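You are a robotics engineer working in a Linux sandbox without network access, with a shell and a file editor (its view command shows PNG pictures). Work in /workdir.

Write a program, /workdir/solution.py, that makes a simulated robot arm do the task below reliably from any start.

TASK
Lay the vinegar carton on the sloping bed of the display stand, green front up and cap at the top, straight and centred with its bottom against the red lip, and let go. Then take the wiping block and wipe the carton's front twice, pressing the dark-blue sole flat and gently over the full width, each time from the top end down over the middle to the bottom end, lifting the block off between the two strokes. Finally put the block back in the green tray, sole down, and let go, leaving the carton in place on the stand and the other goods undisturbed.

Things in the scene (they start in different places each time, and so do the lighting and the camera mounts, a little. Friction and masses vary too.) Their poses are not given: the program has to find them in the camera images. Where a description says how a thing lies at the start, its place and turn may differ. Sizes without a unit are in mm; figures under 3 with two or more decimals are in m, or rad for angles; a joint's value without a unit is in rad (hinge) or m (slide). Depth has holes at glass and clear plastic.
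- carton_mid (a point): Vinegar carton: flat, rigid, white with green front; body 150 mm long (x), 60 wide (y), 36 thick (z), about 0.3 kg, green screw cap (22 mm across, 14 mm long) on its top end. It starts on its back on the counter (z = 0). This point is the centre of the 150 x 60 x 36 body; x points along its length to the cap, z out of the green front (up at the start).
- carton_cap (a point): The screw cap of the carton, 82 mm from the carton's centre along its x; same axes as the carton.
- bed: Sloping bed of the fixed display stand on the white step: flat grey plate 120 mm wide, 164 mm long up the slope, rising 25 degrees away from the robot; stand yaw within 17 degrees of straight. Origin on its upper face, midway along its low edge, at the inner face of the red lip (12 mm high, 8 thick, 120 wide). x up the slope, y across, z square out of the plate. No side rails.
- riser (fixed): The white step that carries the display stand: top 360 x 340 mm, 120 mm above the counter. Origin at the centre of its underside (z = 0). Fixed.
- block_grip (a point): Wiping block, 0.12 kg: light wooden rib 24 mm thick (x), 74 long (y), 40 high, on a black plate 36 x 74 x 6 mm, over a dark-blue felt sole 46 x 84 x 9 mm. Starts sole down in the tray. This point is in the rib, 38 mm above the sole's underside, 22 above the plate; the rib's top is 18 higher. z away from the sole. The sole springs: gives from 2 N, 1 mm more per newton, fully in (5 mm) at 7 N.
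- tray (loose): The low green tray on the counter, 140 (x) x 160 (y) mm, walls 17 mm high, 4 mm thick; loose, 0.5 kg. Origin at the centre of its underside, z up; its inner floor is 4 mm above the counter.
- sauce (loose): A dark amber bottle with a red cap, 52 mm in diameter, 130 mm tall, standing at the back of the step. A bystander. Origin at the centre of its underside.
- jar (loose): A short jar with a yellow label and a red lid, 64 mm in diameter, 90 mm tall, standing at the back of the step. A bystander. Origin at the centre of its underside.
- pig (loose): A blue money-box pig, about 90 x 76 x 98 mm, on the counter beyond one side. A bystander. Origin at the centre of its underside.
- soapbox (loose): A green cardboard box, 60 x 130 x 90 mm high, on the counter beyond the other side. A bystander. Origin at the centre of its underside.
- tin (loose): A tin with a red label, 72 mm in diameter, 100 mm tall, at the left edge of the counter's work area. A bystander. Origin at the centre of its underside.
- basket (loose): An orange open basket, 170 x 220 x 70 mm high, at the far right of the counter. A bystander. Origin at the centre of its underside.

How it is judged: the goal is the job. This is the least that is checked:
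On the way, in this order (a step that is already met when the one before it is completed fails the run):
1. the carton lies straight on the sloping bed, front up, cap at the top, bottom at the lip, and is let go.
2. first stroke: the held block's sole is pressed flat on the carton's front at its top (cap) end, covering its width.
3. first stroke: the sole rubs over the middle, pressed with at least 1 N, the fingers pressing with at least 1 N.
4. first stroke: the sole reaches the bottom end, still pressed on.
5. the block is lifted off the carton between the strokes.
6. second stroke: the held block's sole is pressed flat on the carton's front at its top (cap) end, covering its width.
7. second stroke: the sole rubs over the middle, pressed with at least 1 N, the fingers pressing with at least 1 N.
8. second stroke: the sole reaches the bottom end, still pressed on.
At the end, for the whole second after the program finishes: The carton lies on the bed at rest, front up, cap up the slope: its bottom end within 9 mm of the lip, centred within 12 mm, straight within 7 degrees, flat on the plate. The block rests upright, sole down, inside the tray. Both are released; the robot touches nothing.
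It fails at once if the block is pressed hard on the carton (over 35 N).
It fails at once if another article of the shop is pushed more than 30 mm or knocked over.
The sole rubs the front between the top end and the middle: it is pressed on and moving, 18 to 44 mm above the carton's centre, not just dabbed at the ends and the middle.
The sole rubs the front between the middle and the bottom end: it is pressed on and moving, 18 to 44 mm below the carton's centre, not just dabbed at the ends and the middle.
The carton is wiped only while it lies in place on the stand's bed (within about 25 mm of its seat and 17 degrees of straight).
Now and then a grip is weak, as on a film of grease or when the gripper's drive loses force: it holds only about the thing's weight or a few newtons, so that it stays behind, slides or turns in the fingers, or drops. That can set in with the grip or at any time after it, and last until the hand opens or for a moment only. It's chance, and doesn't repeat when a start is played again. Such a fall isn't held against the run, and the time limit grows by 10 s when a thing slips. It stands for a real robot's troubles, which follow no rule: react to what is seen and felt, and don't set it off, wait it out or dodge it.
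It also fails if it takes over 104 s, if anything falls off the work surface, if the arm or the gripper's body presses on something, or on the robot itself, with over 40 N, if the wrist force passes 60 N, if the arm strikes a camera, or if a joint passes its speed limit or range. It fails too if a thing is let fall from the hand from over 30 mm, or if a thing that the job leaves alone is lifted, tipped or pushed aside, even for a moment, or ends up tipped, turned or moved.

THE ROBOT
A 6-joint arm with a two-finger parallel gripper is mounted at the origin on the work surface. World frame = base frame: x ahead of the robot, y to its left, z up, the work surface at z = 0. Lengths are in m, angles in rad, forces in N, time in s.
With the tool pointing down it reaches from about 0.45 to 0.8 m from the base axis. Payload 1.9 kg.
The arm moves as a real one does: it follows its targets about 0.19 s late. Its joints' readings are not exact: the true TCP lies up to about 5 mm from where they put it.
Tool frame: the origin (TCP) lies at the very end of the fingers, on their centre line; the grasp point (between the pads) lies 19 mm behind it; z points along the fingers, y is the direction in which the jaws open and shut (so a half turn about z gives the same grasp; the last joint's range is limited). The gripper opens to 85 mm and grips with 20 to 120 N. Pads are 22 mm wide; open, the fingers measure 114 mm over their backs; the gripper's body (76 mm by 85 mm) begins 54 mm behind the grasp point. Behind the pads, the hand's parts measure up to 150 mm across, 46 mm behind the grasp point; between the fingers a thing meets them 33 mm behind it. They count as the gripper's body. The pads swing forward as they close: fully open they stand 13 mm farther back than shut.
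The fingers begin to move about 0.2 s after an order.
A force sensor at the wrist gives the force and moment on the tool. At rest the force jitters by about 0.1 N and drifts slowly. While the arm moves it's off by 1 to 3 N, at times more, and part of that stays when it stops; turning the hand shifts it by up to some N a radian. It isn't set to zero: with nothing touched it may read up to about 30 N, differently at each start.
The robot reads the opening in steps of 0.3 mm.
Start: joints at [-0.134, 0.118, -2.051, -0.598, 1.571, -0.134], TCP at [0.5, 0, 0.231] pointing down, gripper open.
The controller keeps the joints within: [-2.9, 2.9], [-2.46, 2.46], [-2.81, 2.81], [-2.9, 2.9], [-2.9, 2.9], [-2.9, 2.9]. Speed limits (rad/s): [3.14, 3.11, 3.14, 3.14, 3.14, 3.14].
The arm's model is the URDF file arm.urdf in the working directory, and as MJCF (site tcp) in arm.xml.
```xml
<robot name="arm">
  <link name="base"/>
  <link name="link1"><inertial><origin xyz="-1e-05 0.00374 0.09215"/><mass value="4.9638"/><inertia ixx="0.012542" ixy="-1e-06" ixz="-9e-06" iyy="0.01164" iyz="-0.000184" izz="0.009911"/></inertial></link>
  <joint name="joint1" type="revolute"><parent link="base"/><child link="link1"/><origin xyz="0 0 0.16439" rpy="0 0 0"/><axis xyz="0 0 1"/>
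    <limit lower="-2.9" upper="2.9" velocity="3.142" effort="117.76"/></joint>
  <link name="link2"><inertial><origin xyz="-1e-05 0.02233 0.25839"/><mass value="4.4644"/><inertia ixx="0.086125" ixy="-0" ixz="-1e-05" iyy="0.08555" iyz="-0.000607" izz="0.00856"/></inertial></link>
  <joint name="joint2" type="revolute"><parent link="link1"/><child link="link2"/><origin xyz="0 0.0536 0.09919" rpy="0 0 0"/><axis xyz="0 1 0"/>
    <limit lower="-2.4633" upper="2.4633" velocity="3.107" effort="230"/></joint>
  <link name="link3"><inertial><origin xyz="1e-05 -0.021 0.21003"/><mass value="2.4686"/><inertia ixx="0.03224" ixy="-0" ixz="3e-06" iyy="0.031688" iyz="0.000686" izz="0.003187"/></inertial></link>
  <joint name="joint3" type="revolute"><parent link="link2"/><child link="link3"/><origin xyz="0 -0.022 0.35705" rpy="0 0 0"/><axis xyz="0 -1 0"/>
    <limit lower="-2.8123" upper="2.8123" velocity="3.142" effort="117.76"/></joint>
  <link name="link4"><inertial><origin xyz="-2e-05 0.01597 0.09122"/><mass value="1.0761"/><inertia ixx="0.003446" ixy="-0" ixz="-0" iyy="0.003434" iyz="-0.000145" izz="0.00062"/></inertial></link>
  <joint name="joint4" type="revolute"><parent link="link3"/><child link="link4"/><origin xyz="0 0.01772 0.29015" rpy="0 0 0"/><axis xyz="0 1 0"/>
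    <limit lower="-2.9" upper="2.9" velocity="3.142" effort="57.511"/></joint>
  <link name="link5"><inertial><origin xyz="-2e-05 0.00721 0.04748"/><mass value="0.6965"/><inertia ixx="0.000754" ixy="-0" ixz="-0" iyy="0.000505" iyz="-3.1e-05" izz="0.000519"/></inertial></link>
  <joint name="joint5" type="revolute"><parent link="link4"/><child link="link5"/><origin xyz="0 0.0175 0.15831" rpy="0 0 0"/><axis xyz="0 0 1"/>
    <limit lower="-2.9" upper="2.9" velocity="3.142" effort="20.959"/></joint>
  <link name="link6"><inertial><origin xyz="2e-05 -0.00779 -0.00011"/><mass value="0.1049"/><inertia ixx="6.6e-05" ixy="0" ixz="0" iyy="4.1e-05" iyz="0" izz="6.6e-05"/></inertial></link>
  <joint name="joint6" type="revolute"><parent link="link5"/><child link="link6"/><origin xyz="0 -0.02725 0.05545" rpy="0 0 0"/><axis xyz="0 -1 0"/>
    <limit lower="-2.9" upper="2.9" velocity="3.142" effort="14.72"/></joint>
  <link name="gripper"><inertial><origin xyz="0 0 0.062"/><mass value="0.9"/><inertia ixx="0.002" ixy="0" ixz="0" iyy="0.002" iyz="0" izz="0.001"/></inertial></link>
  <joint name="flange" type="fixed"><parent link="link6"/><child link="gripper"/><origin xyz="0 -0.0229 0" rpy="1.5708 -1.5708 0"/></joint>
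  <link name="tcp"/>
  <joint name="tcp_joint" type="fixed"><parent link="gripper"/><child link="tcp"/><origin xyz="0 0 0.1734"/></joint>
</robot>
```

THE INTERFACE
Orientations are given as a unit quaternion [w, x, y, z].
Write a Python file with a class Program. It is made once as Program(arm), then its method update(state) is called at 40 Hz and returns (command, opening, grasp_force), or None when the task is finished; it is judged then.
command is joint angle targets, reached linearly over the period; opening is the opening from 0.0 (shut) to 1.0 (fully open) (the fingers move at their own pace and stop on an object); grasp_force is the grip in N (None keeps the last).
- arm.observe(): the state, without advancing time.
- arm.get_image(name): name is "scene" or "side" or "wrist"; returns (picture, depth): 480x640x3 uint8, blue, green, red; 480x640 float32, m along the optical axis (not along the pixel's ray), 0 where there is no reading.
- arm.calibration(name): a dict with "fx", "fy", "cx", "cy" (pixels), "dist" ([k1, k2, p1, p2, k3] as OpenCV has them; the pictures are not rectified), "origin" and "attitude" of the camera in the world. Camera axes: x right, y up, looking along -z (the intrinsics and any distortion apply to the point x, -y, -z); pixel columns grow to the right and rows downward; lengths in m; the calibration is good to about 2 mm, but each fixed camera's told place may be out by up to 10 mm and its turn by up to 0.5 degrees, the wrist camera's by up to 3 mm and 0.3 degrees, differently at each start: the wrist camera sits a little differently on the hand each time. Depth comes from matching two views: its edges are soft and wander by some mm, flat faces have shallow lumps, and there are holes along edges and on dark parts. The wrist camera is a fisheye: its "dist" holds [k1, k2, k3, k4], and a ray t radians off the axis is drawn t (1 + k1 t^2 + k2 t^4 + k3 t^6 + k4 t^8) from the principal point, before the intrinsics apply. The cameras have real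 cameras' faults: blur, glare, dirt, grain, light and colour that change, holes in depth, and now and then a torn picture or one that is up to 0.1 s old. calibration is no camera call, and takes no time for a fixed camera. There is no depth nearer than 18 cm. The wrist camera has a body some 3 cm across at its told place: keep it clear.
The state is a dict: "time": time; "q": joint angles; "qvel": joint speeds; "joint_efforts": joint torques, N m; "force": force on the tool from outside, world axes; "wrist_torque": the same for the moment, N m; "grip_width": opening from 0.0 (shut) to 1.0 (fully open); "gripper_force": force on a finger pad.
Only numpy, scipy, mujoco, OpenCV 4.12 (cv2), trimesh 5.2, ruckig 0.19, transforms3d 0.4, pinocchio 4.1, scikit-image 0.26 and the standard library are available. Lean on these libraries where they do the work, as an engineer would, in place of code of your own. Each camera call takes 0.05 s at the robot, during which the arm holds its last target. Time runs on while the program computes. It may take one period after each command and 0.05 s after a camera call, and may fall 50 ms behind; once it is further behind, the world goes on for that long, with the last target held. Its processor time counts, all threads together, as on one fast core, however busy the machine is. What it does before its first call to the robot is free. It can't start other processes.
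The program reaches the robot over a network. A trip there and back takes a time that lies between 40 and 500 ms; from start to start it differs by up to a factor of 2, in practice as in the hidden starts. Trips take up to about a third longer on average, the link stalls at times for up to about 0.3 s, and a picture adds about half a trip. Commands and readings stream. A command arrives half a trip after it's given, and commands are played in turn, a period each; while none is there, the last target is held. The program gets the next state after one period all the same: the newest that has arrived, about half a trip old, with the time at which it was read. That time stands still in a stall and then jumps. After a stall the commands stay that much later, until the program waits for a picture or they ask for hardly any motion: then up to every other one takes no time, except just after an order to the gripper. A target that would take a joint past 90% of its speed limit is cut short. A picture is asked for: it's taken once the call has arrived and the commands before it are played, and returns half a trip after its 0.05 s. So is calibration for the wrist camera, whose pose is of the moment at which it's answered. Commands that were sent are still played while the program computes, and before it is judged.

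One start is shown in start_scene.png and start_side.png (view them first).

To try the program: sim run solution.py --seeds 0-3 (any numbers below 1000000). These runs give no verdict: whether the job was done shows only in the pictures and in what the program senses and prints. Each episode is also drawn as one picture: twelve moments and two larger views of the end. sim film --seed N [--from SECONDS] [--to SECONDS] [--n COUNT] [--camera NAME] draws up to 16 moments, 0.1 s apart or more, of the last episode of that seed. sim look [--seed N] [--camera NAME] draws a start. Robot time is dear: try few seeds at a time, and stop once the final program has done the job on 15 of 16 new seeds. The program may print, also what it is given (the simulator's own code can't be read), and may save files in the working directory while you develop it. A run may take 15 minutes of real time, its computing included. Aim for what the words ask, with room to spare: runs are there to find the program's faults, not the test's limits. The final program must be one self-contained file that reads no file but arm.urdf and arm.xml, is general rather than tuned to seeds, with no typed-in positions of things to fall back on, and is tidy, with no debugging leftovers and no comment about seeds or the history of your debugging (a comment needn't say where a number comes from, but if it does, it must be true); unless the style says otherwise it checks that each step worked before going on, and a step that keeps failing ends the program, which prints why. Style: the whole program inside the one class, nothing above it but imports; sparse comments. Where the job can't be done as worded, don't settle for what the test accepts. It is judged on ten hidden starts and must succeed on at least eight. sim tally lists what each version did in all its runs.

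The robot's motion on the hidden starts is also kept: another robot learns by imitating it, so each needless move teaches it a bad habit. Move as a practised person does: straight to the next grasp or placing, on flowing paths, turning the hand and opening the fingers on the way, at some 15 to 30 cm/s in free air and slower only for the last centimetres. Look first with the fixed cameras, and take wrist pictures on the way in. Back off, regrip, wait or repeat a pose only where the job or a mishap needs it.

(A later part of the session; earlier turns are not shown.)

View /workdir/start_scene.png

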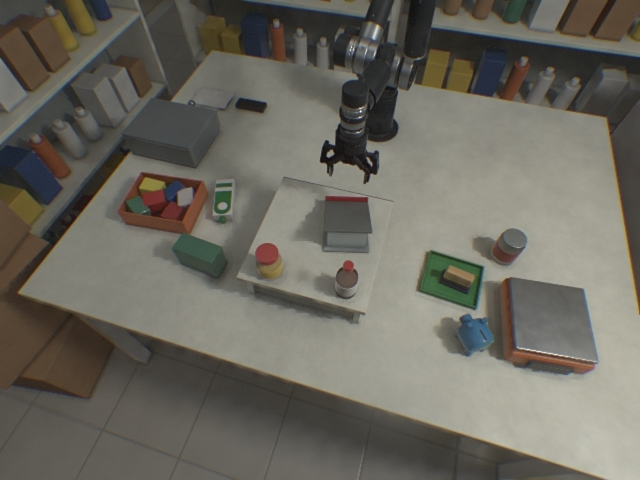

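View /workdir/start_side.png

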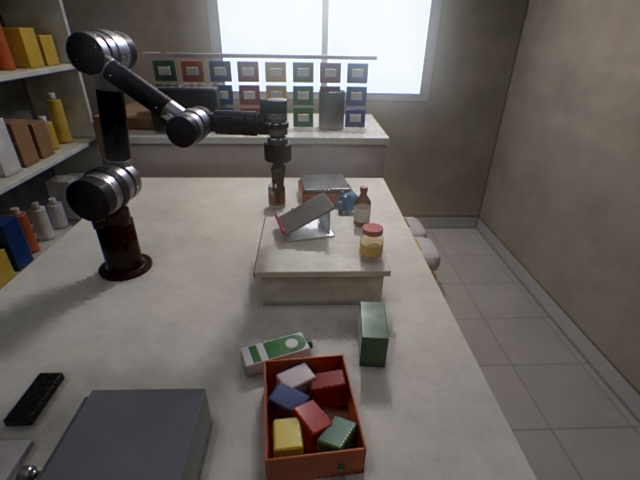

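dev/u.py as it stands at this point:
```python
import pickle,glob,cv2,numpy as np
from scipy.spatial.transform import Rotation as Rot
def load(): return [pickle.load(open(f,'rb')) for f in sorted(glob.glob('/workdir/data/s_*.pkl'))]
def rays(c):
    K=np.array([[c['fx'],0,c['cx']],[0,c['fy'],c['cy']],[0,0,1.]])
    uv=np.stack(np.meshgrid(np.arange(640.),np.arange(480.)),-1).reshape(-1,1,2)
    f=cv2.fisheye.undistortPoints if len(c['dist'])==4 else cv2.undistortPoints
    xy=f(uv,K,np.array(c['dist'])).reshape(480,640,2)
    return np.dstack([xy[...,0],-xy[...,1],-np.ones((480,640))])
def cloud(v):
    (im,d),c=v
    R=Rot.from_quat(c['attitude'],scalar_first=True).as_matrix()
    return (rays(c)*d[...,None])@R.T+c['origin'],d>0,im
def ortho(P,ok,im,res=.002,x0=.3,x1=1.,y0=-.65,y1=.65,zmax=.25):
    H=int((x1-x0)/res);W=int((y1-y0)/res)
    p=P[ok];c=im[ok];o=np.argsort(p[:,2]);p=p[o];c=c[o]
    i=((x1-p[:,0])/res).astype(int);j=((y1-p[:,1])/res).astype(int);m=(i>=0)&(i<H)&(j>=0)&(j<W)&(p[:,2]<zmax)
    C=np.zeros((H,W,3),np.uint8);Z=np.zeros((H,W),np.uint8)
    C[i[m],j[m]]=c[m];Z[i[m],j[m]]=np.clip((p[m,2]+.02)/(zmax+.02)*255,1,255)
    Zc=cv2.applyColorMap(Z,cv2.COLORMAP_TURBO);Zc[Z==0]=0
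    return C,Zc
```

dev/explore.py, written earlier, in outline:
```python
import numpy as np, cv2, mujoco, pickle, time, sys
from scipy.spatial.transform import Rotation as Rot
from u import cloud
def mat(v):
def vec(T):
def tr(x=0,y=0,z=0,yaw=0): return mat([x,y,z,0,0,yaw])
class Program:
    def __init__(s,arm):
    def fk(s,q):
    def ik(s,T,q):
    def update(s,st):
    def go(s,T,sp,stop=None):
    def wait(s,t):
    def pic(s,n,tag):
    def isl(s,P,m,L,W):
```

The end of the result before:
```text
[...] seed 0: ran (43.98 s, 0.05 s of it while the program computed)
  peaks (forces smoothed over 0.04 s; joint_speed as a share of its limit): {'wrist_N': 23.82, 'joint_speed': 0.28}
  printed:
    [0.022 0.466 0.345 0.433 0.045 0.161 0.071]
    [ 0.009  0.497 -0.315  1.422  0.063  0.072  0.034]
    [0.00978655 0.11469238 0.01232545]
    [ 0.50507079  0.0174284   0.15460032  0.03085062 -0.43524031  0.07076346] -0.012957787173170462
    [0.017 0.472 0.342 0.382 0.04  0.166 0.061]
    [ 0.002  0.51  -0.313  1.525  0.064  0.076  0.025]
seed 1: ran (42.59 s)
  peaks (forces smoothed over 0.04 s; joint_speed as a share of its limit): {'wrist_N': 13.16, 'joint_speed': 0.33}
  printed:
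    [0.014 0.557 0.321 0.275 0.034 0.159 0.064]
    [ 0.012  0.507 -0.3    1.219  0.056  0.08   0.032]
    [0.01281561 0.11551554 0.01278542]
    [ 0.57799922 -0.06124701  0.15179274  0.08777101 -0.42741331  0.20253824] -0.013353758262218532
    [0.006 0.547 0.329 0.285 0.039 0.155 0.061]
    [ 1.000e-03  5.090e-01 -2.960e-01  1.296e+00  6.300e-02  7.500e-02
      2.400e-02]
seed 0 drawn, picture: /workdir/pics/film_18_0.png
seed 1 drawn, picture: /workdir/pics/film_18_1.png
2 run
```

```bash
cd /workdir/dev; cat > v4.py <<'E'
from u import *
from explore import mat
np.set_printoptions(precision=2,suppress=True,linewidth=200)
fs=sorted(glob.glob('../data/e_*'))
ims=[]
for f in fs:
    log,pics=pickle.load(open(f,'rb'))
    ims+=[p[2][0][0] for p in pics if p[1]=='wrist' and p[0]!='start']
cv2.imwrite('../pics/a.png',np.vstack([np.hstack(ims[i:i+3]) for i in range(0,18,3)]))
log,pics=pickle.load(open(fs[0],'rb'))
f0=log[0]['force'];t0=log[0]['wrist_torque']
for i,l in enumerate(log):
    k=3 if l['tag'] in('touch','slide','press','wipe','close') else 8
    if i%k==0:
        R=mat(l['cmd'])[:3,:3]
        print(l['tag'][:6].ljust(6),'%.2f'%l['time'],(l['cmd'][:3]*1e3).round(1),((l['act']-l['cmd'])[:3]@R*1e3).round(1),((l['force']-f0)@R).round(1),((l['wrist_torque']-t0)@R).round(2),'%.1f %.0f'%(l['grip_width']*85,l['gripper_force']))
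E
python v4.py
```

View /workdir/pics/a.png

View /workdir/pics/film_18_0.png

```text
to car 0.00 [499.8   0.1 230.8] [-0.  -0.1  0. ] [0. 0. 0.] [0. 0. 0.] 84.8 0
to car 0.65 [503.6  21.5 228.7] [ -4.2 -21.4   2.1] [0. 0. 0.] [-0.01 -0.01 -0.  ] 84.8 0
to car 0.85 [512.2  69.7 224.1] [-15.1 -62.    7.3] [-0.9 -1.3 -0. ] [-0.08  0.02 -0.01] 84.8 0
to car 1.03 [520.8 118.1 219.5] [-21.4 -75.9   9. ] [-0.8 -0.8  1.2] [-0.02  0.    0.01] 84.8 0
to car 1.25 [529.5 166.5 214.8] [-23.6 -72.7   8.6] [0.3 0.3 0.1] [-0.01 -0.01 -0.  ] 84.8 0
to car 1.45 [538.1 214.9 210.2] [-26.6 -71.8   8.8] [ 2.1  0.9 -0.6] [-0.01 -0.   -0.01] 84.8 0
to car 1.64 [546.7 263.3 205.5] [-29.6 -73.8  10.3] [ 0.1  2.4 -0.6] [-0.01 -0.01  0.  ] 84.8 0
to car 1.85 [555.  309.5 198.8] [-31.5 -70.7  12.6] [1.5 0.7 2.6] [-0.01  0.   -0.  ] 84.8 0
to car 2.05 [557.  320.8 161.3] [-15.9 -37.   45.5] [0.8 1.1 0.6] [ 0.   -0.01  0.  ] 84.8 0
to car 2.24 [557.  320.8 140.1] [-2.4 -7.2 49.1] [ 2.7  1.6 -0.2] [0.03 0.   0.  ] 84.8 0
to car 2.45 [557.  320.8 140. ] [ 1.6 -0.5 14.3] [ 0.7 -0.1 -0.6] [-0.01  0.    0.  ] 84.8 0
to car 2.63 [557.  320.8 140. ] [ 1.1 -0.2  3.8] [1.2 0.6 0. ] [-0.01 -0.01  0.  ] 84.8 0
down   3.16 [557.  320.9 139.8] [ 0.2 -0.   0.6] [1.1 0.5 0. ] [-0.01 -0.01 -0.  ] 84.8 0
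down   3.35 [554.3 323.  118.6] [ 2.1 -2.8 21.5] [0.9 0.4 0.2] [-0.01 -0.01  0.01] 84.8 0
down   3.56 [549.5 326.8  80.6] [ 5.7 -6.7 52.7] [0.7 0.4 0.5] [-0.02 -0.01  0.  ] 84.8 0
down   3.73 [546.8 329.   50.7] [ 4.8 -6.1 55.6] [ 1.5  0.9 -0.3] [-0.02 -0.    0.02] 84.8 0
down   3.96 [546.8 329.   30.7] [ 0.7 -1.4 35.4] [ 0.3  1.1 -2. ] [-0.   -0.01 -0.  ] 84.8 0
down   4.14 [546.8 329.   11.9] [-0.3 -0.2 31.8] [1.6 0.9 0.4] [-0.01  0.    0.  ] 84.8 0
down   4.35 [546.8 329.    7.2] [-0.5 -0.1 15.6] [1.6 0.2 0.7] [-0.01 -0.    0.  ] 84.8 0
close  4.51 [546.8 329.    7.2] [-2.  -0.4  2.4] [ 1.2  0.9 -0.1] [-0.02  0.    0.01] 84.8 0
close  4.58 [546.8 329.    7.2] [-2.1 -0.4  0.2] [ 1.4  0.4 -0.1] [-0.01  0.    0.01] 84.8 0
close  4.66 [546.8 329.    7.2] [-1.3 -0.2 -0.1] [ 1.4  0.3 -0.2] [-0.01 -0.01  0.01] 84.8 0
close  4.73 [546.8 329.    7.2] [-0.5 -0.1  0.3] [1.2 0.6 0.3] [-0.01 -0.01  0.  ] 84.8 0
close  4.81 [546.8 329.    7.2] [-0.1 -0.1  0.5] [1.1 0.7 0.1] [-0.02 -0.    0.01] 81.5 0
close  4.88 [546.8 329.    7.2] [-0.1 -0.   0.4] [1.2 0.7 0.2] [-0.02 -0.    0.01] 72.9 0
close  4.94 [546.8 329.    7.2] [ 0.  -0.1  0.3] [ 1.  -2.7  2.5] [-0.63  0.01 -0.01] 63.6 1
close  5.03 [546.8 329.    7.2] [0.6 0.2 0.8] [0.6 0.7 2.1] [0.08 0.08 0.  ] 58.7 66
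close  5.11 [546.8 329.    7.2] [0.6 0.1 0.8] [-0.3  0.5  3. ] [ 0.02  0.35 -0.  ] 58.7 66
close  5.18 [546.8 329.    7.2] [0.6 0.1 0.8] [-0.4  0.6  3.1] [ 0.02  0.35 -0.01] 58.7 66
close  5.24 [546.8 329.    7.2] [0.6 0.1 0.8] [-0.6  0.6  3. ] [ 0.02  0.35 -0.  ] 58.7 66
close  5.33 [546.8 329.    7.2] [0.6 0.1 0.8] [-0.5  0.5  3.1] [ 0.02  0.34 -0.  ] 58.7 66
close  5.41 [546.8 329.    7.2] [0.6 0.1 0.8] [-0.9  0.4  3.8] [ 0.    0.43 -0.  ] 58.7 66
close  5.47 [546.8 329.    7.2] [0.6 0.1 0.8] [-2.2  0.3  6.8] [-0.05  0.66 -0.01] 58.7 66
close  5.56 [546.8 329.    7.2] [0.6 0.1 0.8] [-2.   0.1  6.9] [-0.05  0.65 -0.  ] 58.7 66
close  5.62 [546.8 329.    7.2] [0.6 0.1 0.8] [-2.   0.2  6.9] [-0.05  0.64 -0.  ] 58.7 66
lift   6.03 [546.8 329.    9.1] [ 0.6  0.1 -1.1] [-2.2  0.1  7. ] [-0.06  0.65 -0.  ] 58.7 66
lift   6.23 [546.8 329.   39.3] [  0.6   0.1 -31.3] [-2.   0.2  6.8] [-0.05  0.65 -0.  ] 58.7 66
lift   6.42 [546.8 329.   78.8] [ -0.8  -0.1 -62.3] [ 2.   1.  -4.4] [-0.02  0.02  0.01] 58.7 65
lift   6.63 [546.8 329.  118.2] [  0.2   0.1 -63.7] [ 1.3  0.1 -3.1] [-0.01 -0.02  0.  ] 58.7 65
lift   6.82 [546.8 329.  157.7] [ -1.4  -0.2 -69.1] [ 1.   0.8 -5.4] [-0.01  0.    0.  ] 58.7 65
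lift   7.03 [546.8 329.  197.2] [ -1.   -0.1 -65.7] [ 1.4  0.7 -3.3] [-0.01 -0.    0.01] 58.7 65
lift   7.22 [549.2 317.7 227.4] [ -0.8  11.5 -58.2] [ 0.4  0.  -4.8] [-0.01  0.01  0.  ] 58.7 65
lift   7.42 [558.9 271.7 229.4] [  1.5  58.3 -21.9] [ 0.9  2.  -2.7] [ 0.13  0.01 -0.01] 58.7 65
lift   7.63 [569.2 223.4 229.6] [ 4.  78.3 -2.3] [-0.3  1.1 -2.8] [ 0.02  0.04 -0.  ] 58.7 65
lift   7.83 [579.4 175.2 229.7] [ 3.  80.2 -1.4] [-0.6  2.1 -1.5] [0.01 0.12 0.  ] 58.7 65
lift   8.03 [589.7 126.9 229.9] [ 2.4 79.3 -1.3] [-0.9  2.  -3.2] [-0.01  0.18 -0.  ] 58.7 65
lift   8.22 [599.9  78.6 230.1] [ 1.6 81.6 -1.4] [-1.1  1.2 -3.2] [ 0.    0.25 -0.  ] 58.7 65
lift   8.43 [610.2  30.4 230.2] [ 1.8 81.6  1. ] [-0.2  0.6 -2.1] [ 0.02  0.33 -0.  ] 58.7 65
lift   8.63 [620.4 -17.9 230.4] [ 1.5 79.6  1.7] [-1.4  1.3 -2.5] [ 0.01  0.41 -0.02] 58.7 65
lift   8.82 [629.7 -49.6 225.1] [ 1.1 67.4  7.4] [-1.5 -0.4 -2.5] [ 0.01  0.46 -0.01] 58.7 65
lift   9.02 [635.4 -49.5 213.1] [-0.4 22.8 18.5] [-2.9 -1.1 -2.3] [-0.1   0.54 -0.01] 58.7 65
lift   9.23 [635.7 -49.4 212.4] [-0.8  3.5  7. ] [-1.2  0.  -1.9] [-0.03  0.54 -0.02] 58.7 65
lift   9.43 [635.7 -49.4 212.4] [-0.6  1.5  0.4] [-2.   0.7 -2.3] [ 0.01  0.55 -0.01] 58.7 65
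lift   9.63 [635.7 -49.4 212.4] [0.2 0.5 0.5] [-1.7  0.5 -2.1] [ 0.01  0.54 -0.01] 58.7 65
lift   10.11 [636.7 -49.2 210.4] [-0.1  0.   2.2] [-1.9  0.6 -1.7] [ 0.01  0.55 -0.01] 58.7 65
lift   10.32 [640.8 -48.3 202.5] [-0.4 -0.2 10.7] [-1.6  0.2 -1.8] [ 0.01  0.56 -0.01] 58.7 65
lift   10.52 [644.5 -47.6 195.4] [-0.8 -1.4 12.7] [-1.8 -0.3 -2.1] [ 0.02  0.55 -0.01] 58.7 65
lift   10.70 [644.9 -47.5 194.7] [-0.9 -2.1  5.3] [-1.8  0.1 -1.6] [ 0.    0.55 -0.01] 58.7 65
touch  10.92 [644.9 -47.5 194.7] [-0.4 -0.6  0.4] [-1.6  0.6 -2.1] [ 0.01  0.55 -0.01] 58.7 65
touch  10.99 [644.9 -47.5 194.6] [-0.1 -0.3  0.4] [-1.6  0.3 -2.1] [ 0.01  0.55 -0.02] 58.7 65
touch  11.06 [645.  -47.5 194.3] [ 0.1 -0.1  0.7] [-1.9  0.5 -1.9] [ 0.02  0.55 -0.02] 58.7 65
touch  11.14 [645.2 -47.4 193.9] [ 0.1 -0.   1.1] [-1.7  0.5 -2.1] [ 0.01  0.55 -0.01] 58.7 65
touch  11.21 [645.4 -47.4 193.5] [0.1 0.  1.5] [-1.7  0.5 -1.9] [ 0.02  0.55 -0.02] 58.7 65
touch  11.29 [645.6 -47.4 193.1] [0.1 0.  1.7] [-1.6  0.4 -2. ] [ 0.02  0.54 -0.02] 58.7 65
touch  11.37 [645.8 -47.3 192.7] [0.1 0.  1.8] [-1.6  0.5 -2. ] [ 0.01  0.56 -0.01] 58.7 65
touch  11.43 [646.  -47.3 192.3] [0.1 0.  1.9] [-2.1  0.4 -2. ] [ 0.01  0.55 -0.01] 58.7 65
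touch  11.51 [646.1 -47.3 191.9] [0.  0.  1.9] [-1.8  0.2 -2.2] [ 0.02  0.55 -0.02] 58.7 65
touch  11.58 [646.3 -47.2 191.5] [0.  0.  1.9] [-1.7  0.4 -2. ] [ 0.02  0.55 -0.01] 58.7 65
touch  11.67 [646.5 -47.2 191.1] [0.  0.  1.8] [-2.   0.2 -2.1] [ 0.01  0.55 -0.02] 58.7 65
touch  11.74 [646.7 -47.1 190.7] [-0.   0.   1.8] [-1.6  0.2 -2. ] [ 0.01  0.55 -0.02] 58.7 65
touch  11.81 [646.9 -47.1 190.3] [0.  0.  1.9] [-1.9  0.5 -2.1] [ 0.02  0.55 -0.01] 58.7 65
touch  11.88 [647.1 -47.1 189.9] [-0.   0.   1.9] [-1.9  0.6 -1.8] [ 0.02  0.54 -0.01] 58.7 65
touch  11.96 [647.2 -47.  189.5] [0.  0.  1.9] [-1.7  0.3 -1.9] [ 0.01  0.55 -0.02] 58.7 65
touch  12.04 [647.4 -47.  189.1] [0.  0.  1.9] [-1.5  0.3 -2.1] [ 0.02  0.54 -0.02] 58.7 65
touch  12.12 [647.6 -47.  188.7] [0.  0.  1.9] [-1.8  0.5 -2.1] [ 0.    0.54 -0.02] 58.7 65
touch  12.19 [647.7 -46.9 188.4] [ 0.1 -0.   1.8] [-2.9  1.1  1.9] [ 0.02  0.7  -0.04] 58.7 66
touch  12.27 [647.7 -46.9 188.4] [ 0.4 -0.2  1.8] [-3.9  1.6  4.4] [ 0.03  0.93 -0.06] 58.7 66
touch  12.34 [647.7 -46.9 188.4] [ 0.7 -0.3  1.7] [-5.   1.8  8.2] [ 0.06  1.18 -0.09] 58.7 66
touch  12.42 [647.7 -46.9 188.4] [ 1.  -0.5  1.7] [-5.7  2.2 11. ] [ 0.09  1.35 -0.09] 58.7 66
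touch  12.48 [647.7 -46.9 188.4] [ 1.2 -0.6  1.7] [-6.1  2.5 12. ] [ 0.11  1.43 -0.09] 58.7 67
touch  12.55 [647.7 -46.9 188.4] [ 1.3 -0.6  1.7] [-6.1  2.6 12.2] [ 0.12  1.47 -0.09] 58.7 67
touch  12.64 [647.7 -46.9 188.4] [ 1.3 -0.6  1.7] [-6.3  2.6 12.4] [ 0.13  1.49 -0.08] 58.7 67
touch  12.72 [647.7 -46.9 188.4] [ 1.3 -0.6  1.7] [-6.3  2.6 12.6] [ 0.14  1.49 -0.08] 58.7 67
slide  12.78 [647.7 -46.9 188.4] [ 1.3 -0.6  1.7] [-6.4  2.8 12.6] [ 0.14  1.51 -0.09] 58.7 67
slide  12.85 [647.7 -46.9 188.6] [ 1.3 -0.6  1.5] [-6.3  2.8 12.7] [ 0.15  1.53 -0.07] 58.7 67
slide  12.93 [647.4 -47.  189.1] [ 1.3 -0.6  0.9] [-6.6  2.8 12.7] [ 0.15  1.54 -0.09] 58.7 67
slide  13.02 [647.  -47.1 190. ] [ 1.3 -0.6 -0. ] [-6.5  2.6 12.7] [ 0.15  1.54 -0.08] 58.7 67
slide  13.08 [646.8 -47.1 190.5] [ 1.3 -0.6 -0.7] [-6.5  2.7 12.8] [ 0.16  1.54 -0.08] 58.7 67
slide  13.15 [646.7 -47.1 190.7] [ 1.3 -0.6 -0.8] [-6.6  2.7 12.7] [ 0.15  1.54 -0.09] 58.7 67
slide  13.24 [646.7 -47.1 190.7] [ 1.3 -0.6 -0.8] [-6.5  2.6 12.8] [ 0.15  1.53 -0.08] 58.7 67
slide  13.31 [646.7 -47.1 190.7] [ 1.3 -0.6 -0.8] [-6.4  2.7 12.7] [ 0.15  1.53 -0.08] 58.7 67
slide  13.38 [646.7 -47.1 190.7] [ 1.3 -0.6 -0.8] [-4.1  1.2  5.3] [-0.05  1.11 -0.08] 58.7 66
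slide  13.47 [646.7 -47.1 190.7] [ 1.3 -0.6 -0.8] [-3.9  0.7  4. ] [-0.07  1.09 -0.07] 58.7 66
slide  13.54 [646.7 -47.1 190.7] [ 1.3 -0.6 -0.7] [-1.  -0.1  1.4] [-0.2   0.53  0.03] 58.7 65
slide  13.62 [646.6 -47.1 190.7] [ 1.1 -0.5 -0.7] [-1.8  0.3 -1.3] [-0.03  0.56 -0.01] 58.7 65
slide  13.69 [646.5 -47.2 190.6] [ 1.3 -0.4 -0.5] [-1.6  0.3 -2.1] [ 0.    0.53 -0.01] 58.7 65
slide  13.75 [646.1 -47.3 190.4] [ 1.6 -0.3 -0.3] [-1.6  0.3 -1.8] [ 0.02  0.55 -0.02] 58.7 65
slide  13.83 [645.7 -47.3 190.2] [ 1.7 -0.2 -0.1] [-1.7  0.3 -2.3] [ 0.01  0.56 -0.02] 58.7 65
slide  13.91 [645.3 -47.4 190. ] [ 1.9 -0.  -0.1] [-1.7  0.3 -2.1] [ 0.01  0.54 -0.01] 58.7 65
slide  13.98 [644.9 -47.5 189.8] [ 1.9  0.1 -0.1] [-1.7  0.6 -1.8] [ 0.02  0.54 -0.01] 58.7 65
slide  14.07 [644.5 -47.6 189.7] [ 1.7  0.4 -0.3] [-1.8  0.3 -1.8] [ 0.01  0.55 -0.01] 58.7 65
slide  14.14 [644.1 -47.7 189.5] [ 1.5  0.6 -0.5] [-1.5  0.3 -0.9] [-0.05  0.42 -0.02] 58.7 65
slide  14.22 [643.7 -47.7 189.3] [ 1.5  0.8 -0.6] [-1.1  0.   0. ] [-0.11  0.27 -0.01] 58.7 65
slide  14.29 [643.3 -47.8 189.1] [ 1.6  0.9 -0.5] [-1.2  0.6 -0.8] [-0.05  0.4  -0.02] 58.7 65
slide  14.37 [643.  -47.9 188.9] [ 1.7  1.2 -0.5] [-1.7  0.2 -0.9] [-0.07  0.42 -0.03] 58.7 65
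slide  14.44 [642.6 -48.  188.7] [ 1.8  1.5 -0.6] [-1.8  0.4 -1.4] [-0.04  0.44 -0.01] 58.7 65
slide  14.52 [642.2 -48.1 188.5] [ 1.9  1.6 -0.6] [-1.6  0.8 -1.2] [-0.    0.44 -0.01] 58.7 65
slide  14.59 [641.8 -48.2 188.3] [ 1.8  1.4 -0.6] [-1.6  0.7 -1.5] [0.02 0.45 0.  ] 58.7 65
slide  14.64 [641.4 -48.2 188.2] [ 2.2  1.4 -0.4] [ 0.9  0.9 -2.8] [ 0.08 -0.03 -0.04] 58.7 65
slide  14.74 [641.4 -48.2 188.2] [2.1 1.1 0.2] [ 3.9  1.6 -3.3] [ 0.26 -0.65 -0.11] 58.7 65
slide  14.81 [641.4 -48.2 188.2] [2.1 1.1 0.4] [ 5.8  1.4 -4.6] [ 0.23 -1.08 -0.09] 58.7 65
slide  14.89 [641.4 -48.2 188.2] [2.1 1.1 0.7] [ 7.8  1.2 -5.3] [ 0.17 -1.49 -0.09] 58.7 65
slide  14.96 [641.4 -48.2 188.2] [2.1 1.1 0.9] [ 8.3  1.1 -5.5] [ 0.13 -1.66 -0.1 ] 58.7 65
slide  15.04 [641.4 -48.2 188.2] [2.  1.1 1. ] [ 8.9  1.  -5.5] [ 0.12 -1.74 -0.1 ] 58.7 66
slide  15.12 [641.4 -48.2 188.2] [2.  1.1 1. ] [ 8.8  1.1 -5.5] [ 0.12 -1.77 -0.1 ] 58.7 66
slide  15.18 [641.4 -48.2 188.2] [2.  1.1 1. ] [ 9.   0.9 -5.7] [ 0.11 -1.8  -0.1 ] 58.7 66
slide  15.27 [641.4 -48.2 188.2] [2.  1.1 1. ] [ 9.   1.1 -5.5] [ 0.1  -1.81 -0.11] 58.7 66
open   15.32 [641.4 -48.2 188.2] [2.  1.1 1. ] [ 9.2  1.  -5.8] [ 0.11 -1.81 -0.1 ] 58.7 66
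open   15.50 [641.4 -48.2 188.2] [2.  1.1 1. ] [ 9.1  0.9 -5.8] [ 0.11 -1.82 -0.11] 58.7 66
open   15.71 [641.4 -48.2 188.2] [0.9 0.6 0.6] [-0.8  0.6  1. ] [ 0.02  0.28 -0.02] 74.6 0
open   15.89 [641.4 -48.2 188.2] [0.6 0.3 0.6] [-0.5  0.5  0.9] [ 0.02  0.27 -0.01] 84.8 0
open   16.12 [641.4 -48.2 188.2] [ 0.5 -0.   0.6] [-0.6  0.5  1. ] [ 0.02  0.28 -0.01] 84.8 0
open   16.32 [641.3 -48.3 188.4] [ 0.4 -0.1  0.3] [-0.3  0.6  1.1] [ 0.01  0.27 -0.02] 84.8 0
open   16.52 [632.2 -50.1 208.6] [  0.3  -0.2 -21.8] [-0.6  0.4  1.1] [ 0.01  0.28 -0.02] 84.8 0
open   16.72 [616.  -53.4 244.7] [ -1.7  -0.1 -55.3] [-0.6  0.8 -0. ] [ 0.02  0.28 -0.02] 84.8 0
open   16.90 [599.8 -56.8 280.9] [ -1.1  -1.1 -65.6] [ 0.1 -0.1  0.4] [ 0.01  0.27 -0.02] 84.8 0
open   17.12 [587.4 -59.3 308.7] [ -0.4  -1.2 -53.4] [-0.4  0.5  0.6] [ 0.02  0.27 -0.02] 84.8 0
open   17.31 [586.6 -59.5 310.4] [ -0.3  -1.  -18.9] [-0.3 -0.1  0.5] [ 0.02  0.28 -0.01] 84.8 0
open   17.52 [586.6 -59.5 310.4] [-1.6 -0.  -2.9] [-0.2  0.5  1. ] [ 0.01  0.29 -0.02] 84.8 0
open   17.72 [586.6 -59.5 310.4] [-1.2  0.  -1.8] [-0.2  0.7  0.7] [ 0.01  0.28 -0.02] 84.8 0
to blo 18.39 [584.6 -65.7 308.8] [3.2 5.8 0. ] [-0.3  0.3  0.8] [ 0.    0.27 -0.02] 84.8 0
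to blo 18.60 [576.3 -90.8 302.5] [ 8.9 30.6  0.9] [-0.9  0.8  1.2] [-0.03  0.26 -0.01] 78.6 0
to blo 18.80 [ 567.6 -117.2  295.9] [ 2.1 43.2  2.2] [-0.8  0.1  1.3] [-0.1   0.24 -0.02] 55.4 0
to blo 19.00 [ 558.9 -143.7  289.3] [-7.9 44.   3.7] [-2.  -1.3  0.1] [-0.14  0.19 -0.03] 55.4 0
to blo 19.19 [ 550.2 -170.1  282.7] [-18.5  42.1   5.2] [-0.9 -3.6  0.2] [-0.16  0.13 -0.03] 55.4 0
to blo 19.39 [ 541.5 -196.5  276.1] [-28.2  37.6   9.1] [ 0.7 -3.5  0.2] [-0.16  0.09 -0.03] 55.4 0
to blo 19.60 [ 532.8 -222.9  269.4] [-35.4  29.1  10.6] [-0.1 -4.6  1.1] [-0.14  0.04 -0.01] 55.4 0
to blo 19.78 [ 524.1 -249.3  262.8] [-43.2  20.7  12.1] [ 2.2 -3.3  0.7] [-0.11  0.01 -0.01] 55.4 0
to blo 20.00 [ 515.3 -275.7  256.2] [-44.3   9.2  12.8] [ 1.  -5.9  0.2] [-0.07  0.    0.01] 55.4 0
to blo 20.19 [ 508.  -298.1  243.4] [-41.9  -0.   20.2] [ 0.4 -6.9  0.8] [-0.03  0.01  0.02] 55.4 0
to blo 20.38 [ 507.2 -300.5  200. ] [-18.2   0.1  56.8] [ 1.5 -5.5  0.7] [-0.01  0.01  0.04] 55.4 0
to blo 20.60 [ 507.2 -300.5  157.2] [-2.3  2.6 73.6] [ 1.6 -7.1  0.1] [0.03 0.02 0.03] 55.4 0
to blo 20.80 [ 507.2 -300.5  150. ] [-0.4  2.2 35.5] [ 1.1 -6.9 -0.6] [0.01 0.03 0.04] 55.4 0
to blo 21.00 [ 507.2 -300.5  150. ] [-0.4  1.1  7.6] [-0.3 -7.1 -0.4] [0.02 0.03 0.04] 55.4 0
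to blo 21.20 [ 507.2 -300.5  150. ] [0.1 1.  3.1] [-0.  -6.9 -0.2] [0.02 0.03 0.04] 55.4 0
to blo 21.69 [ 507.3 -300.2  146.5] [0.4 0.1 3.7] [-0.1 -6.9  0.4] [0.02 0.02 0.03] 55.4 0
to blo 21.89 [ 508.1 -298.   113.9] [ 2.9  0.2 35.5] [ 0.4 -7.   0.6] [0.02 0.03 0.04] 55.4 0
to blo 22.08 [ 508.8 -295.9   79.8] [ 5.2  0.3 52.3] [-0.5 -6.2  0.4] [0.03 0.03 0.04] 55.4 0
to blo 22.29 [ 508.8 -295.8   59.4] [ 4.2 -0.8 37. ] [-0.5 -6.2  0.1] [0.03 0.03 0.03] 55.4 0
to blo 22.48 [ 508.8 -295.8   39.9] [ 3.1 -1.2 30.8] [ 0.6 -6.4  0.4] [0.02 0.03 0.04] 55.4 0
to blo 22.69 [ 508.8 -295.8   26.9] [ 2.3 -0.6 23.2] [ 0.8 -5.9  1. ] [0.03 0.03 0.04] 55.4 0
to blo 22.89 [ 508.8 -295.8   26.5] [ 0.6 -0.5  5.9] [-0.6 -6.  -0.3] [0.02 0.03 0.04] 55.4 0
close2 23.08 [ 508.8 -295.8   26.5] [-0.  -0.3  0.6] [-0.4 -6.6 -0.1] [0.02 0.03 0.03] 55.4 0
close2 23.29 [ 508.8 -295.8   26.5] [-0.1 -0.   0.4] [-0.1 -6.5  0.2] [0.03 0.04 0.03] 45.7 0
close2 23.49 [ 508.8 -295.8   26.5] [-0.  -0.1  0.1] [-0.2 -7.1  1.4] [-0.05  0.06  0.04] 23.2 61
close2 23.68 [ 508.8 -295.8   26.5] [-0.  -0.1  0.1] [-0.1 -6.2  1.4] [0.21 0.01 0.04] 23.2 61
close2 23.89 [ 508.8 -295.8   26.5] [-0.1 -0.1 -0. ] [ 0.  -5.9  1.6] [ 0.21 -0.01  0.03] 23.2 61
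close2 24.09 [ 508.8 -295.8   26.5] [-0.1 -0.2 -0.1] [-0.1 -5.9  1.6] [ 0.23 -0.02  0.03] 23.2 61
lift2  24.60 [ 508.8 -295.8   42.8] [ -0.1  -0.2 -16.4] [ 0.1 -5.9  1.5] [ 0.23 -0.01  0.04] 23.2 61
lift2  24.80 [ 508.8 -295.8   90.9] [ -0.4  -1.1 -61.6] [-0.5 -6.6 -3.4] [-0.    0.04  0.03] 23.2 61
lift2  24.99 [ 508.8 -295.8  140. ] [ -0.6  -1.6 -80.3] [ 0.  -5.3 -3. ] [0.02 0.04 0.04] 23.2 61
lift2  25.19 [ 508.8 -295.8  189.1] [ -0.2  -0.6 -82. ] [ 0.2 -5.4 -1.3] [0.04 0.03 0.03] 23.2 61
lift2  25.38 [ 508.8 -295.8  238.1] [ -0.1  -0.2 -86.3] [-0.8 -7.3 -1.2] [0.03 0.03 0.03] 23.2 61
lift2  25.60 [ 509.3 -294.9  286.2] [  1.   -0.4 -79.3] [ 0.3 -6.6 -1.5] [0.04 0.03 0.04] 23.2 61
lift2  25.80 [ 525.9 -266.5  301.6] [ 33.3 -12.1 -44.5] [ 0.1 -7.6 -1.4] [0.03 0.01 0.03] 23.2 61
lift2  25.99 [ 550.7 -223.9  300.1] [ 67.2 -26.7  -1.9] [ 0.5 -7.7  1.2] [ 0.   -0.05  0.04] 23.2 61
lift2  26.20 [ 575.5 -181.3  298.7] [ 68.7 -33.1  10.9] [-1.2 -6.  -0.8] [-0.06  0.01  0.02] 23.2 61
lift2  26.40 [ 600.3 -138.7  297.3] [ 66.  -38.   15.7] [-0.5 -7.6 -1. ] [-0.12  0.01  0.01] 23.2 61
lift2  26.60 [625.1 -96.1 295.9] [ 62.5 -40.9  22.2] [-2.2 -7.3 -1. ] [-0.2   0.02  0.01] 23.2 61
lift2  26.79 [649.1 -55.4 293.8] [ 59.  -43.9  25.9] [-1.8 -7.6  0.9] [-0.28  0.03 -0.01] 23.2 61
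lift2  26.99 [659.9 -44.4 282.4] [ 30.9 -23.4  27.5] [-3.1 -4.9  0.5] [-0.26  0.13 -0.02] 23.2 61
lift2  27.20 [666.3 -43.1 268.6] [10.5 -7.4 33.7] [-1.5 -6.2  0.9] [-0.34  0.05 -0.02] 23.2 61
lift2  27.40 [667.8 -42.8 265.2] [ 0.4 -1.3 21.7] [-1.8 -6.4  0.3] [-0.38  0.05 -0.03] 23.2 61
lift2  27.60 [667.8 -42.8 265.2] [-0.5 -1.7  5.1] [-1.3 -6.4 -0.7] [-0.4   0.03 -0.03] 23.2 61
lift2  27.79 [667.8 -42.8 265.2] [-0.2 -0.5  0.5] [-1.2 -6.7  0.2] [-0.39  0.03 -0.03] 23.2 61
lift2  28.28 [667.8 -42.8 265.2] [-0.1  0.1  0.1] [-1.2 -6.6 -0.1] [-0.4   0.04 -0.03] 23.2 61
press  28.43 [667.8 -42.8 265.2] [-0.1  0.   0. ] [-1.1 -6.9 -0. ] [-0.39  0.04 -0.03] 23.2 61
press  28.50 [667.8 -42.8 265.1] [-0.1  0.   0.1] [-1.3 -6.6 -0.1] [-0.39  0.03 -0.03] 23.2 61
press  28.57 [668.  -42.8 264.8] [-0.1  0.   0.4] [-1.2 -6.6 -0.1] [-0.39  0.03 -0.03] 23.2 61
press  28.64 [668.2 -42.7 264.4] [-0.   0.   0.9] [-0.9 -6.7 -0.1] [-0.39  0.03 -0.02] 23.2 61
press  28.73 [668.4 -42.7 263.8] [ 0.  -0.   1.5] [-1.3 -6.9  0. ] [-0.39  0.04 -0.02] 23.2 61
press  28.80 [668.7 -42.6 263.3] [0.1 0.  1.9] [-1.4 -6.7  0.1] [-0.4   0.03 -0.02] 23.2 61
press  28.88 [668.9 -42.6 262.7] [0.1 0.  2.2] [-1.3 -6.7  0.1] [-0.4   0.03 -0.03] 23.2 61
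press  28.95 [669.2 -42.5 262.2] [ 0.2 -0.   2.4] [-1.4 -6.7  0. ] [-0.39  0.04 -0.02] 23.2 61
press  29.02 [669.4 -42.5 261.7] [ 0.1 -0.   2.4] [-1.3 -6.5 -0.1] [-0.4   0.03 -0.03] 23.2 61
press  29.10 [669.6 -42.4 261.1] [-0.1  0.   2.3] [-1.4 -6.8 -0.3] [-0.4   0.03 -0.02] 23.2 61
press  29.18 [669.9 -42.4 260.6] [-0.1  0.   2.4] [-1.4 -6.9  0.2] [-0.4   0.03 -0.03] 23.2 61
press  29.23 [670.1 -42.3 260.1] [-0.1  0.   2.5] [-1.3 -6.9 -0.1] [-0.4   0.03 -0.03] 23.2 61
press  29.32 [670.4 -42.3 259.5] [-0.1  0.   2.4] [-1.1 -7.1 -0. ] [-0.39  0.04 -0.02] 23.2 61
press  29.40 [670.6 -42.2 259. ] [-0.  -0.   2.5] [-1.5 -6.8 -0.1] [-0.39  0.03 -0.03] 23.2 61
press  29.48 [670.9 -42.2 258.4] [-0.  -0.   2.5] [-1.4 -7.  -0. ] [-0.39  0.03 -0.03] 23.2 61
press  29.55 [671.1 -42.1 257.9] [ 0.  -0.   2.5] [-1.4 -6.6  0. ] [-0.4   0.04 -0.02] 23.2 61
press  29.62 [671.4 -42.1 257.4] [-0.   0.   2.5] [-1.2 -6.6 -0.1] [-0.4   0.03 -0.03] 23.2 61
press  29.69 [671.6 -42.  256.8] [-0.   0.   2.5] [-1.3 -6.6 -0.2] [-0.41  0.03 -0.03] 23.2 61
press  29.77 [671.9 -42.  256.3] [-0.   0.   2.5] [-1.4 -6.9  0.1] [-0.4   0.03 -0.03] 23.2 61
press  29.83 [672.  -41.9 255.9] [-0.   0.   2.4] [-1.8 -7.6  2. ] [-0.51  0.09 -0.03] 23.2 61
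press  29.93 [672.  -41.9 255.9] [0.1 0.3 2.1] [-1.5 -7.5  2.9] [-0.53  0.09 -0.03] 23.2 61
press  30.00 [672.  -41.9 255.9] [0.1 0.3 1.5] [-1.7 -7.4  2.9] [-0.53  0.08 -0.03] 23.2 61
press  30.07 [672.  -41.9 255.9] [0.1 0.3 1. ] [-1.5 -7.2  3.8] [-0.5   0.08 -0.03] 23.2 61
press  30.15 [672.  -41.9 255.9] [0.1 0.3 0.6] [-1.6 -7.4  4.4] [-0.48  0.06 -0.03] 23.2 61
press  30.23 [672.  -41.9 255.9] [0.1 0.3 0.5] [-1.4 -7.1  4.2] [-0.44  0.05 -0.03] 23.2 61
press  30.30 [672.  -41.9 255.9] [0.1 0.3 0.4] [-1.5 -6.8  4.4] [-0.39  0.03 -0.03] 23.2 61
press  30.36 [672.  -41.9 255.9] [0.1 0.3 0.4] [-1.5 -6.7  4.3] [-0.35  0.02 -0.02] 23.2 61
wipe   30.44 [672.  -41.9 255.9] [0.1 0.3 0.4] [-1.2 -6.2  4.4] [-0.28 -0.01 -0.03] 23.2 61
wipe   30.52 [671.5 -42.  255.7] [0.1 0.9 0.3] [-1.1 -6.   4.4] [-0.19 -0.03 -0.03] 23.2 61
wipe   30.60 [669.5 -42.4 254.7] [0.1 3.1 0.3] [-1.2 -5.6  4.3] [-0.13 -0.06 -0.03] 23.2 61
wipe   30.68 [666.  -43.2 253.1] [0.1 7.  0.3] [-1.  -5.4  4.2] [-0.08 -0.07 -0.02] 23.2 61
wipe   30.75 [662.1 -44.  251.2] [ 0.1 11.5  0.4] [-1.7 -8.5  4.3] [-0.68  0.08 -0.03] 23.2 62
wipe   30.82 [658.1 -44.8 249.3] [ 0.1 16.1  0.6] [-0.3 -5.4  4. ] [-0.15 -0.13 -0.02] 23.2 62
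wipe   30.89 [654.1 -45.6 247.4] [-0.5 18.8 -0.2] [-0.6 -4.5  5.9] [-0.03 -0.1  -0.03] 23.2 62
wipe   30.98 [650.1 -46.4 245.5] [-1.9 18.6 -1.6] [-0.5 -4.5  5.3] [ 0.13 -0.08 -0.02] 23.2 62
wipe   31.05 [646.2 -47.2 243.6] [-2.1 18.6 -1.5] [-1.9 -4.7  5.8] [ 0.13  0.02 -0.02] 23.2 62
wipe   31.11 [642.2 -48.1 241.7] [-1.9 19.6 -1.1] [-1.3 -4.7  5. ] [ 0.1   0.01 -0.01] 23.2 62
wipe   31.18 [638.2 -48.9 239.8] [-1.5 19.5 -0.7] [-1.7 -4.7  5.1] [ 0.06  0.01 -0.01] 23.2 62
wipe   31.27 [634.2 -49.7 237.9] [-0.8 18.3 -0.5] [-1.2 -4.3  5.3] [ 0.03  0.01 -0.01] 23.2 62
wipe   31.35 [630.3 -50.5 236. ] [-0.4 18.2 -0.4] [-1.4 -4.9  5.3] [ 0.01  0.   -0.02] 23.2 62
wipe   31.42 [626.3 -51.3 234.2] [-0.2 18.6 -0.3] [-1.1 -4.8  5.4] [ 0.01 -0.01 -0.02] 23.2 62
wipe   31.50 [622.3 -52.1 232.3] [-0.  18.1 -0.2] [-1.6 -5.2  5.2] [-0.   -0.01 -0.02] 23.2 62
wipe   31.57 [618.3 -53.  230.4] [ 0.1 18.6 -0.2] [-1.3 -5.   4.5] [-0.01 -0.02 -0.02] 23.2 62
wipe   31.65 [614.4 -53.8 228.5] [ 0.1 18.1 -0.1] [-1.  -5.3  4.3] [-0.02 -0.03 -0.02] 23.2 62
wipe   31.70 [610.4 -54.6 226.6] [ 0.1 19.6 -0.1] [-0.9 -5.9  4.9] [-0.02 -0.02 -0.01] 23.2 62
wipe   31.80 [606.4 -55.4 224.7] [ 0.1 18.1 -0.1] [-1.1 -5.3  4.7] [-0.03 -0.03 -0.02] 23.2 62
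wipe   31.87 [602.4 -56.2 222.8] [ 0.1 18.6 -0.1] [-1.  -4.9  4.7] [-0.03 -0.02 -0.03] 23.2 62
wipe   31.95 [598.4 -57.  220.9] [ 0.1 18.1 -0.1] [-1.6 -5.6  4.3] [-0.05 -0.03 -0.02] 23.2 62
wipe   32.02 [594.5 -57.9 219. ] [ 0.1 18.6 -0.1] [-1.1 -5.8  4.3] [-0.03 -0.03 -0.01] 23.2 62
wipe   32.10 [590.5 -58.7 217.1] [ 0.  18.2 -0.1] [-1.5 -5.7  4. ] [-0.05 -0.02 -0.02] 23.2 62
wipe   32.17 [586.5 -59.5 215.2] [ 0.  18.8 -0.1] [-0.9 -5.3  4.3] [-0.05 -0.03 -0.02] 23.2 62
wipe   32.25 [582.5 -60.3 213.3] [ 0.  18.5 -0.1] [-1.  -6.1  4.6] [-0.05 -0.03 -0.02] 23.2 62
wipe   32.33 [578.6 -61.1 211.4] [ 0.  18.6 -0.1] [-1.5 -5.6  4.3] [-0.06 -0.03 -0.02] 23.2 62
wipe   32.40 [575.1 -61.8 209.8] [ 0.  18.1 -0.1] [-1.2 -5.6  3.4] [-0.06 -0.03 -0.02] 23.2 62
wipe   32.47 [573.1 -62.3 208.8] [ 0.  16.4 -0.1] [-1.3 -5.5  4.2] [-0.07 -0.03 -0.01] 23.2 62
wipe   32.55 [572.6 -62.4 208.6] [ 0.  11.9 -0.1] [-1.3 -5.6  4.1] [-0.07 -0.03 -0.02] 23.2 62
wipe   32.62 [572.6 -62.4 208.6] [ 0.   8.1 -0.1] [-1.2 -5.8  3.9] [-0.07 -0.03 -0.02] 23.2 62
wipe   32.70 [572.6 -62.4 208.6] [ 0.   4.1 -0.1] [-1.2 -5.7  4.4] [-0.07 -0.05 -0.02] 23.2 62
wipe   32.75 [572.6 -62.4 208.6] [ 0.   2.4 -0.2] [-1.1 -5.9  4.9] [-0.07 -0.04 -0.01] 23.2 62
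wipe   32.84 [572.6 -62.4 208.6] [ 0.   0.9 -0.1] [-1.3 -5.6  4.3] [-0.07 -0.02 -0.01] 23.2 62
wipe   32.92 [572.6 -62.4 208.6] [ 0.   0.4 -0. ] [-1.1 -5.3  4.2] [-0.08 -0.03 -0.01] 23.2 62
wipe   33.00 [572.6 -62.4 208.6] [0.  0.3 0. ] [-1.2 -5.5  4.3] [-0.09 -0.04 -0.02] 23.2 62
wipe   33.08 [572.6 -62.4 208.6] [0.  0.2 0. ] [-1.1 -5.5  4. ] [-0.07 -0.07 -0.02] 23.2 62
back   33.61 [568.5 -63.2 217.6] [  0.   0. -10.] [-1.  -5.6  4.2] [-0.07 -0.07 -0.01] 23.2 62
back   33.81 [556.3 -65.7 244.3] [  0.   -0.  -36.5] [-1.4 -6.6 -0.9] [-0.38  0.03 -0.03] 23.2 61
back   34.01 [543.9 -68.3 271.5] [ -0.   -0.2 -46.3] [-0.6 -7.1 -0.5] [-0.39  0.04 -0.03] 23.2 61
back   34.21 [533.7 -86.2 290.5] [-15.6   5.4 -39.7] [-0.3 -7.4 -0.4] [-0.39  0.02 -0.03] 23.2 61
back   34.40 [ 527.8 -134.1  293.7] [-60.1   8.3 -22.5] [-0.9 -7.8 -1.7] [-0.41  0.06 -0.01] 23.2 61
back   34.59 [ 522.1 -182.9  296.3] [-80.4   4.  -13.2] [ 0.4 -7.2 -1.1] [-0.33 -0.02 -0.01] 23.2 61
back   34.81 [ 516.3 -231.7  299. ] [-79.   -2.9  -7.4] [ 0.7 -7.7 -1.4] [-0.23 -0.05  0.  ] 23.2 61
back   35.01 [ 510.7 -279.6  300.8] [-77.9 -10.2  -3.2] [ 2.6 -7.5 -1.8] [-0.15 -0.04  0.01] 23.2 61
back   35.20 [ 508.8 -295.8  275.2] [-47.4  -7.9  25.7] [ 2.1 -6.7 -2.3] [-0.06 -0.02  0.02] 23.2 61
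back   35.41 [ 508.8 -295.8  235.5] [-9.7 -1.4 57.7] [-1.2 -5.4  1. ] [ 0.05 -0.07  0.04] 23.2 61
back   35.61 [ 508.8 -295.8  195.8] [-1.8  0.1 63.6] [ 1.1 -6.4 -0.1] [0.02 0.01 0.04] 23.2 61
back   35.81 [ 508.8 -295.8  156.1] [-1.1  0.1 64. ] [-0.4 -6.  -0.6] [0.02 0.03 0.04] 23.2 61
back   36.01 [ 508.8 -295.8  116.4] [-1.   0.2 64.1] [ 0.7 -7.5 -1.3] [0.03 0.02 0.03] 23.2 61
back   36.20 [ 508.8 -295.8   76.7] [-0.9  0.3 65.8] [ 0.4 -7.5 -1.7] [0.02 0.02 0.03] 23.2 61
back   36.41 [ 508.8 -295.8   40.6] [-0.9  0.4 60.6] [ 1.2 -5.4 -1. ] [0.02 0.03 0.04] 23.2 61
back   36.60 [ 508.8 -295.8   34.5] [-0.9  0.4 28.9] [ 0.6 -8.  -1.1] [0.03 0.03 0.04] 23.2 61
back   36.80 [ 508.8 -295.8   34.5] [-1.  -0.7  4.2] [ 0.1 -7.3 -2.7] [0.01 0.04 0.04] 23.2 61
back   37.01 [ 508.8 -295.8   34.5] [-0.3  0.1  1.5] [ 0.2 -6.7 -0.8] [0.02 0.03 0.03] 23.2 61
set    37.21 [ 508.8 -295.8   34.4] [-0.1 -0.   0.8] [-0.  -6.5 -1.1] [0.02 0.03 0.03] 23.2 61
set    37.41 [ 508.8 -295.8   32.7] [-0.1 -0.2  1.9] [-0.2 -6.5 -0.9] [0.02 0.03 0.04] 23.2 61
set    37.60 [ 508.8 -295.8   30.7] [-0.1 -0.2  2.9] [-0.3 -6.4 -0.9] [0.02 0.02 0.03] 23.2 61
set    37.80 [ 508.8 -295.8   28.8] [-0.1 -0.3  2.9] [-0.2 -6.6 -0.9] [0.03 0.03 0.04] 23.2 61
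set    38.01 [ 508.8 -295.8   26.8] [-0.2 -0.4  2.7] [ 0.  -6.6 -1.2] [0.02 0.02 0.04] 23.2 61
set    38.19 [ 508.8 -295.8   24.9] [-0.2 -0.5  2.9] [-0.2 -6.5 -1.5] [0.03 0.03 0.05] 23.2 61
set    38.40 [ 508.8 -295.8   24.1] [-0.1 -0.3  1.9] [-0.2 -7.3  2.1] [-0.08  0.07  0.04] 23.2 61
set    38.61 [ 508.8 -295.8   24.1] [0.  0.1 0.5] [-0.4 -7.5  3.4] [-0.13  0.1   0.04] 23.2 61
set    38.79 [ 508.8 -295.8   24.1] [-0.1 -0.2 -0.2] [ 0.  -6.6  0.6] [0.02 0.03 0.03] 47.4 0
set    38.92 [ 508.8 -295.8   24.1] [-0.1 -0.2 -0.2] [-0.1 -6.7  0.3] [0.03 0.03 0.04] 55.4 0
set    39.20 [ 508.8 -295.8   24.1] [-0.  -0.1 -0.1] [ 0.  -6.8  0.5] [0.02 0.03 0.04] 55.4 0
set    39.41 [ 508.8 -295.8   27.7] [-0.  -0.  -3.6] [-0.  -6.6  0.5] [0.03 0.02 0.04] 55.4 0
set    39.61 [ 508.8 -295.8   61.2] [ -0.   -0.  -37.1] [-0.1 -6.6  0.3] [0.03 0.02 0.03] 55.4 0
set    39.81 [ 508.8 -295.8  100.7] [ -0.2  -0.4 -62. ] [-0.7 -6.5  0.3] [0.03 0.03 0.03] 55.4 0
set    40.00 [ 508.8 -295.8  139.4] [  0.2   0.4 -65.4] [ 0.9 -6.7 -0.9] [0.02 0.03 0.04] 55.4 0
set    40.19 [ 508.8 -295.8  152.5] [  0.2   0.6 -48.8] [-0.8 -7.1 -0.9] [0.02 0.04 0.04] 55.4 0
set    40.40 [ 508.8 -295.8  152.5] [  0.4   1.1 -14. ] [ 0.4 -6.3  1.4] [0.03 0.04 0.04] 55.4 0
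set    40.61 [ 508.8 -295.8  152.5] [ 0.2  0.4 -1.7] [ 0.2 -6.5  0.3] [0.01 0.03 0.04] 55.4 0
```

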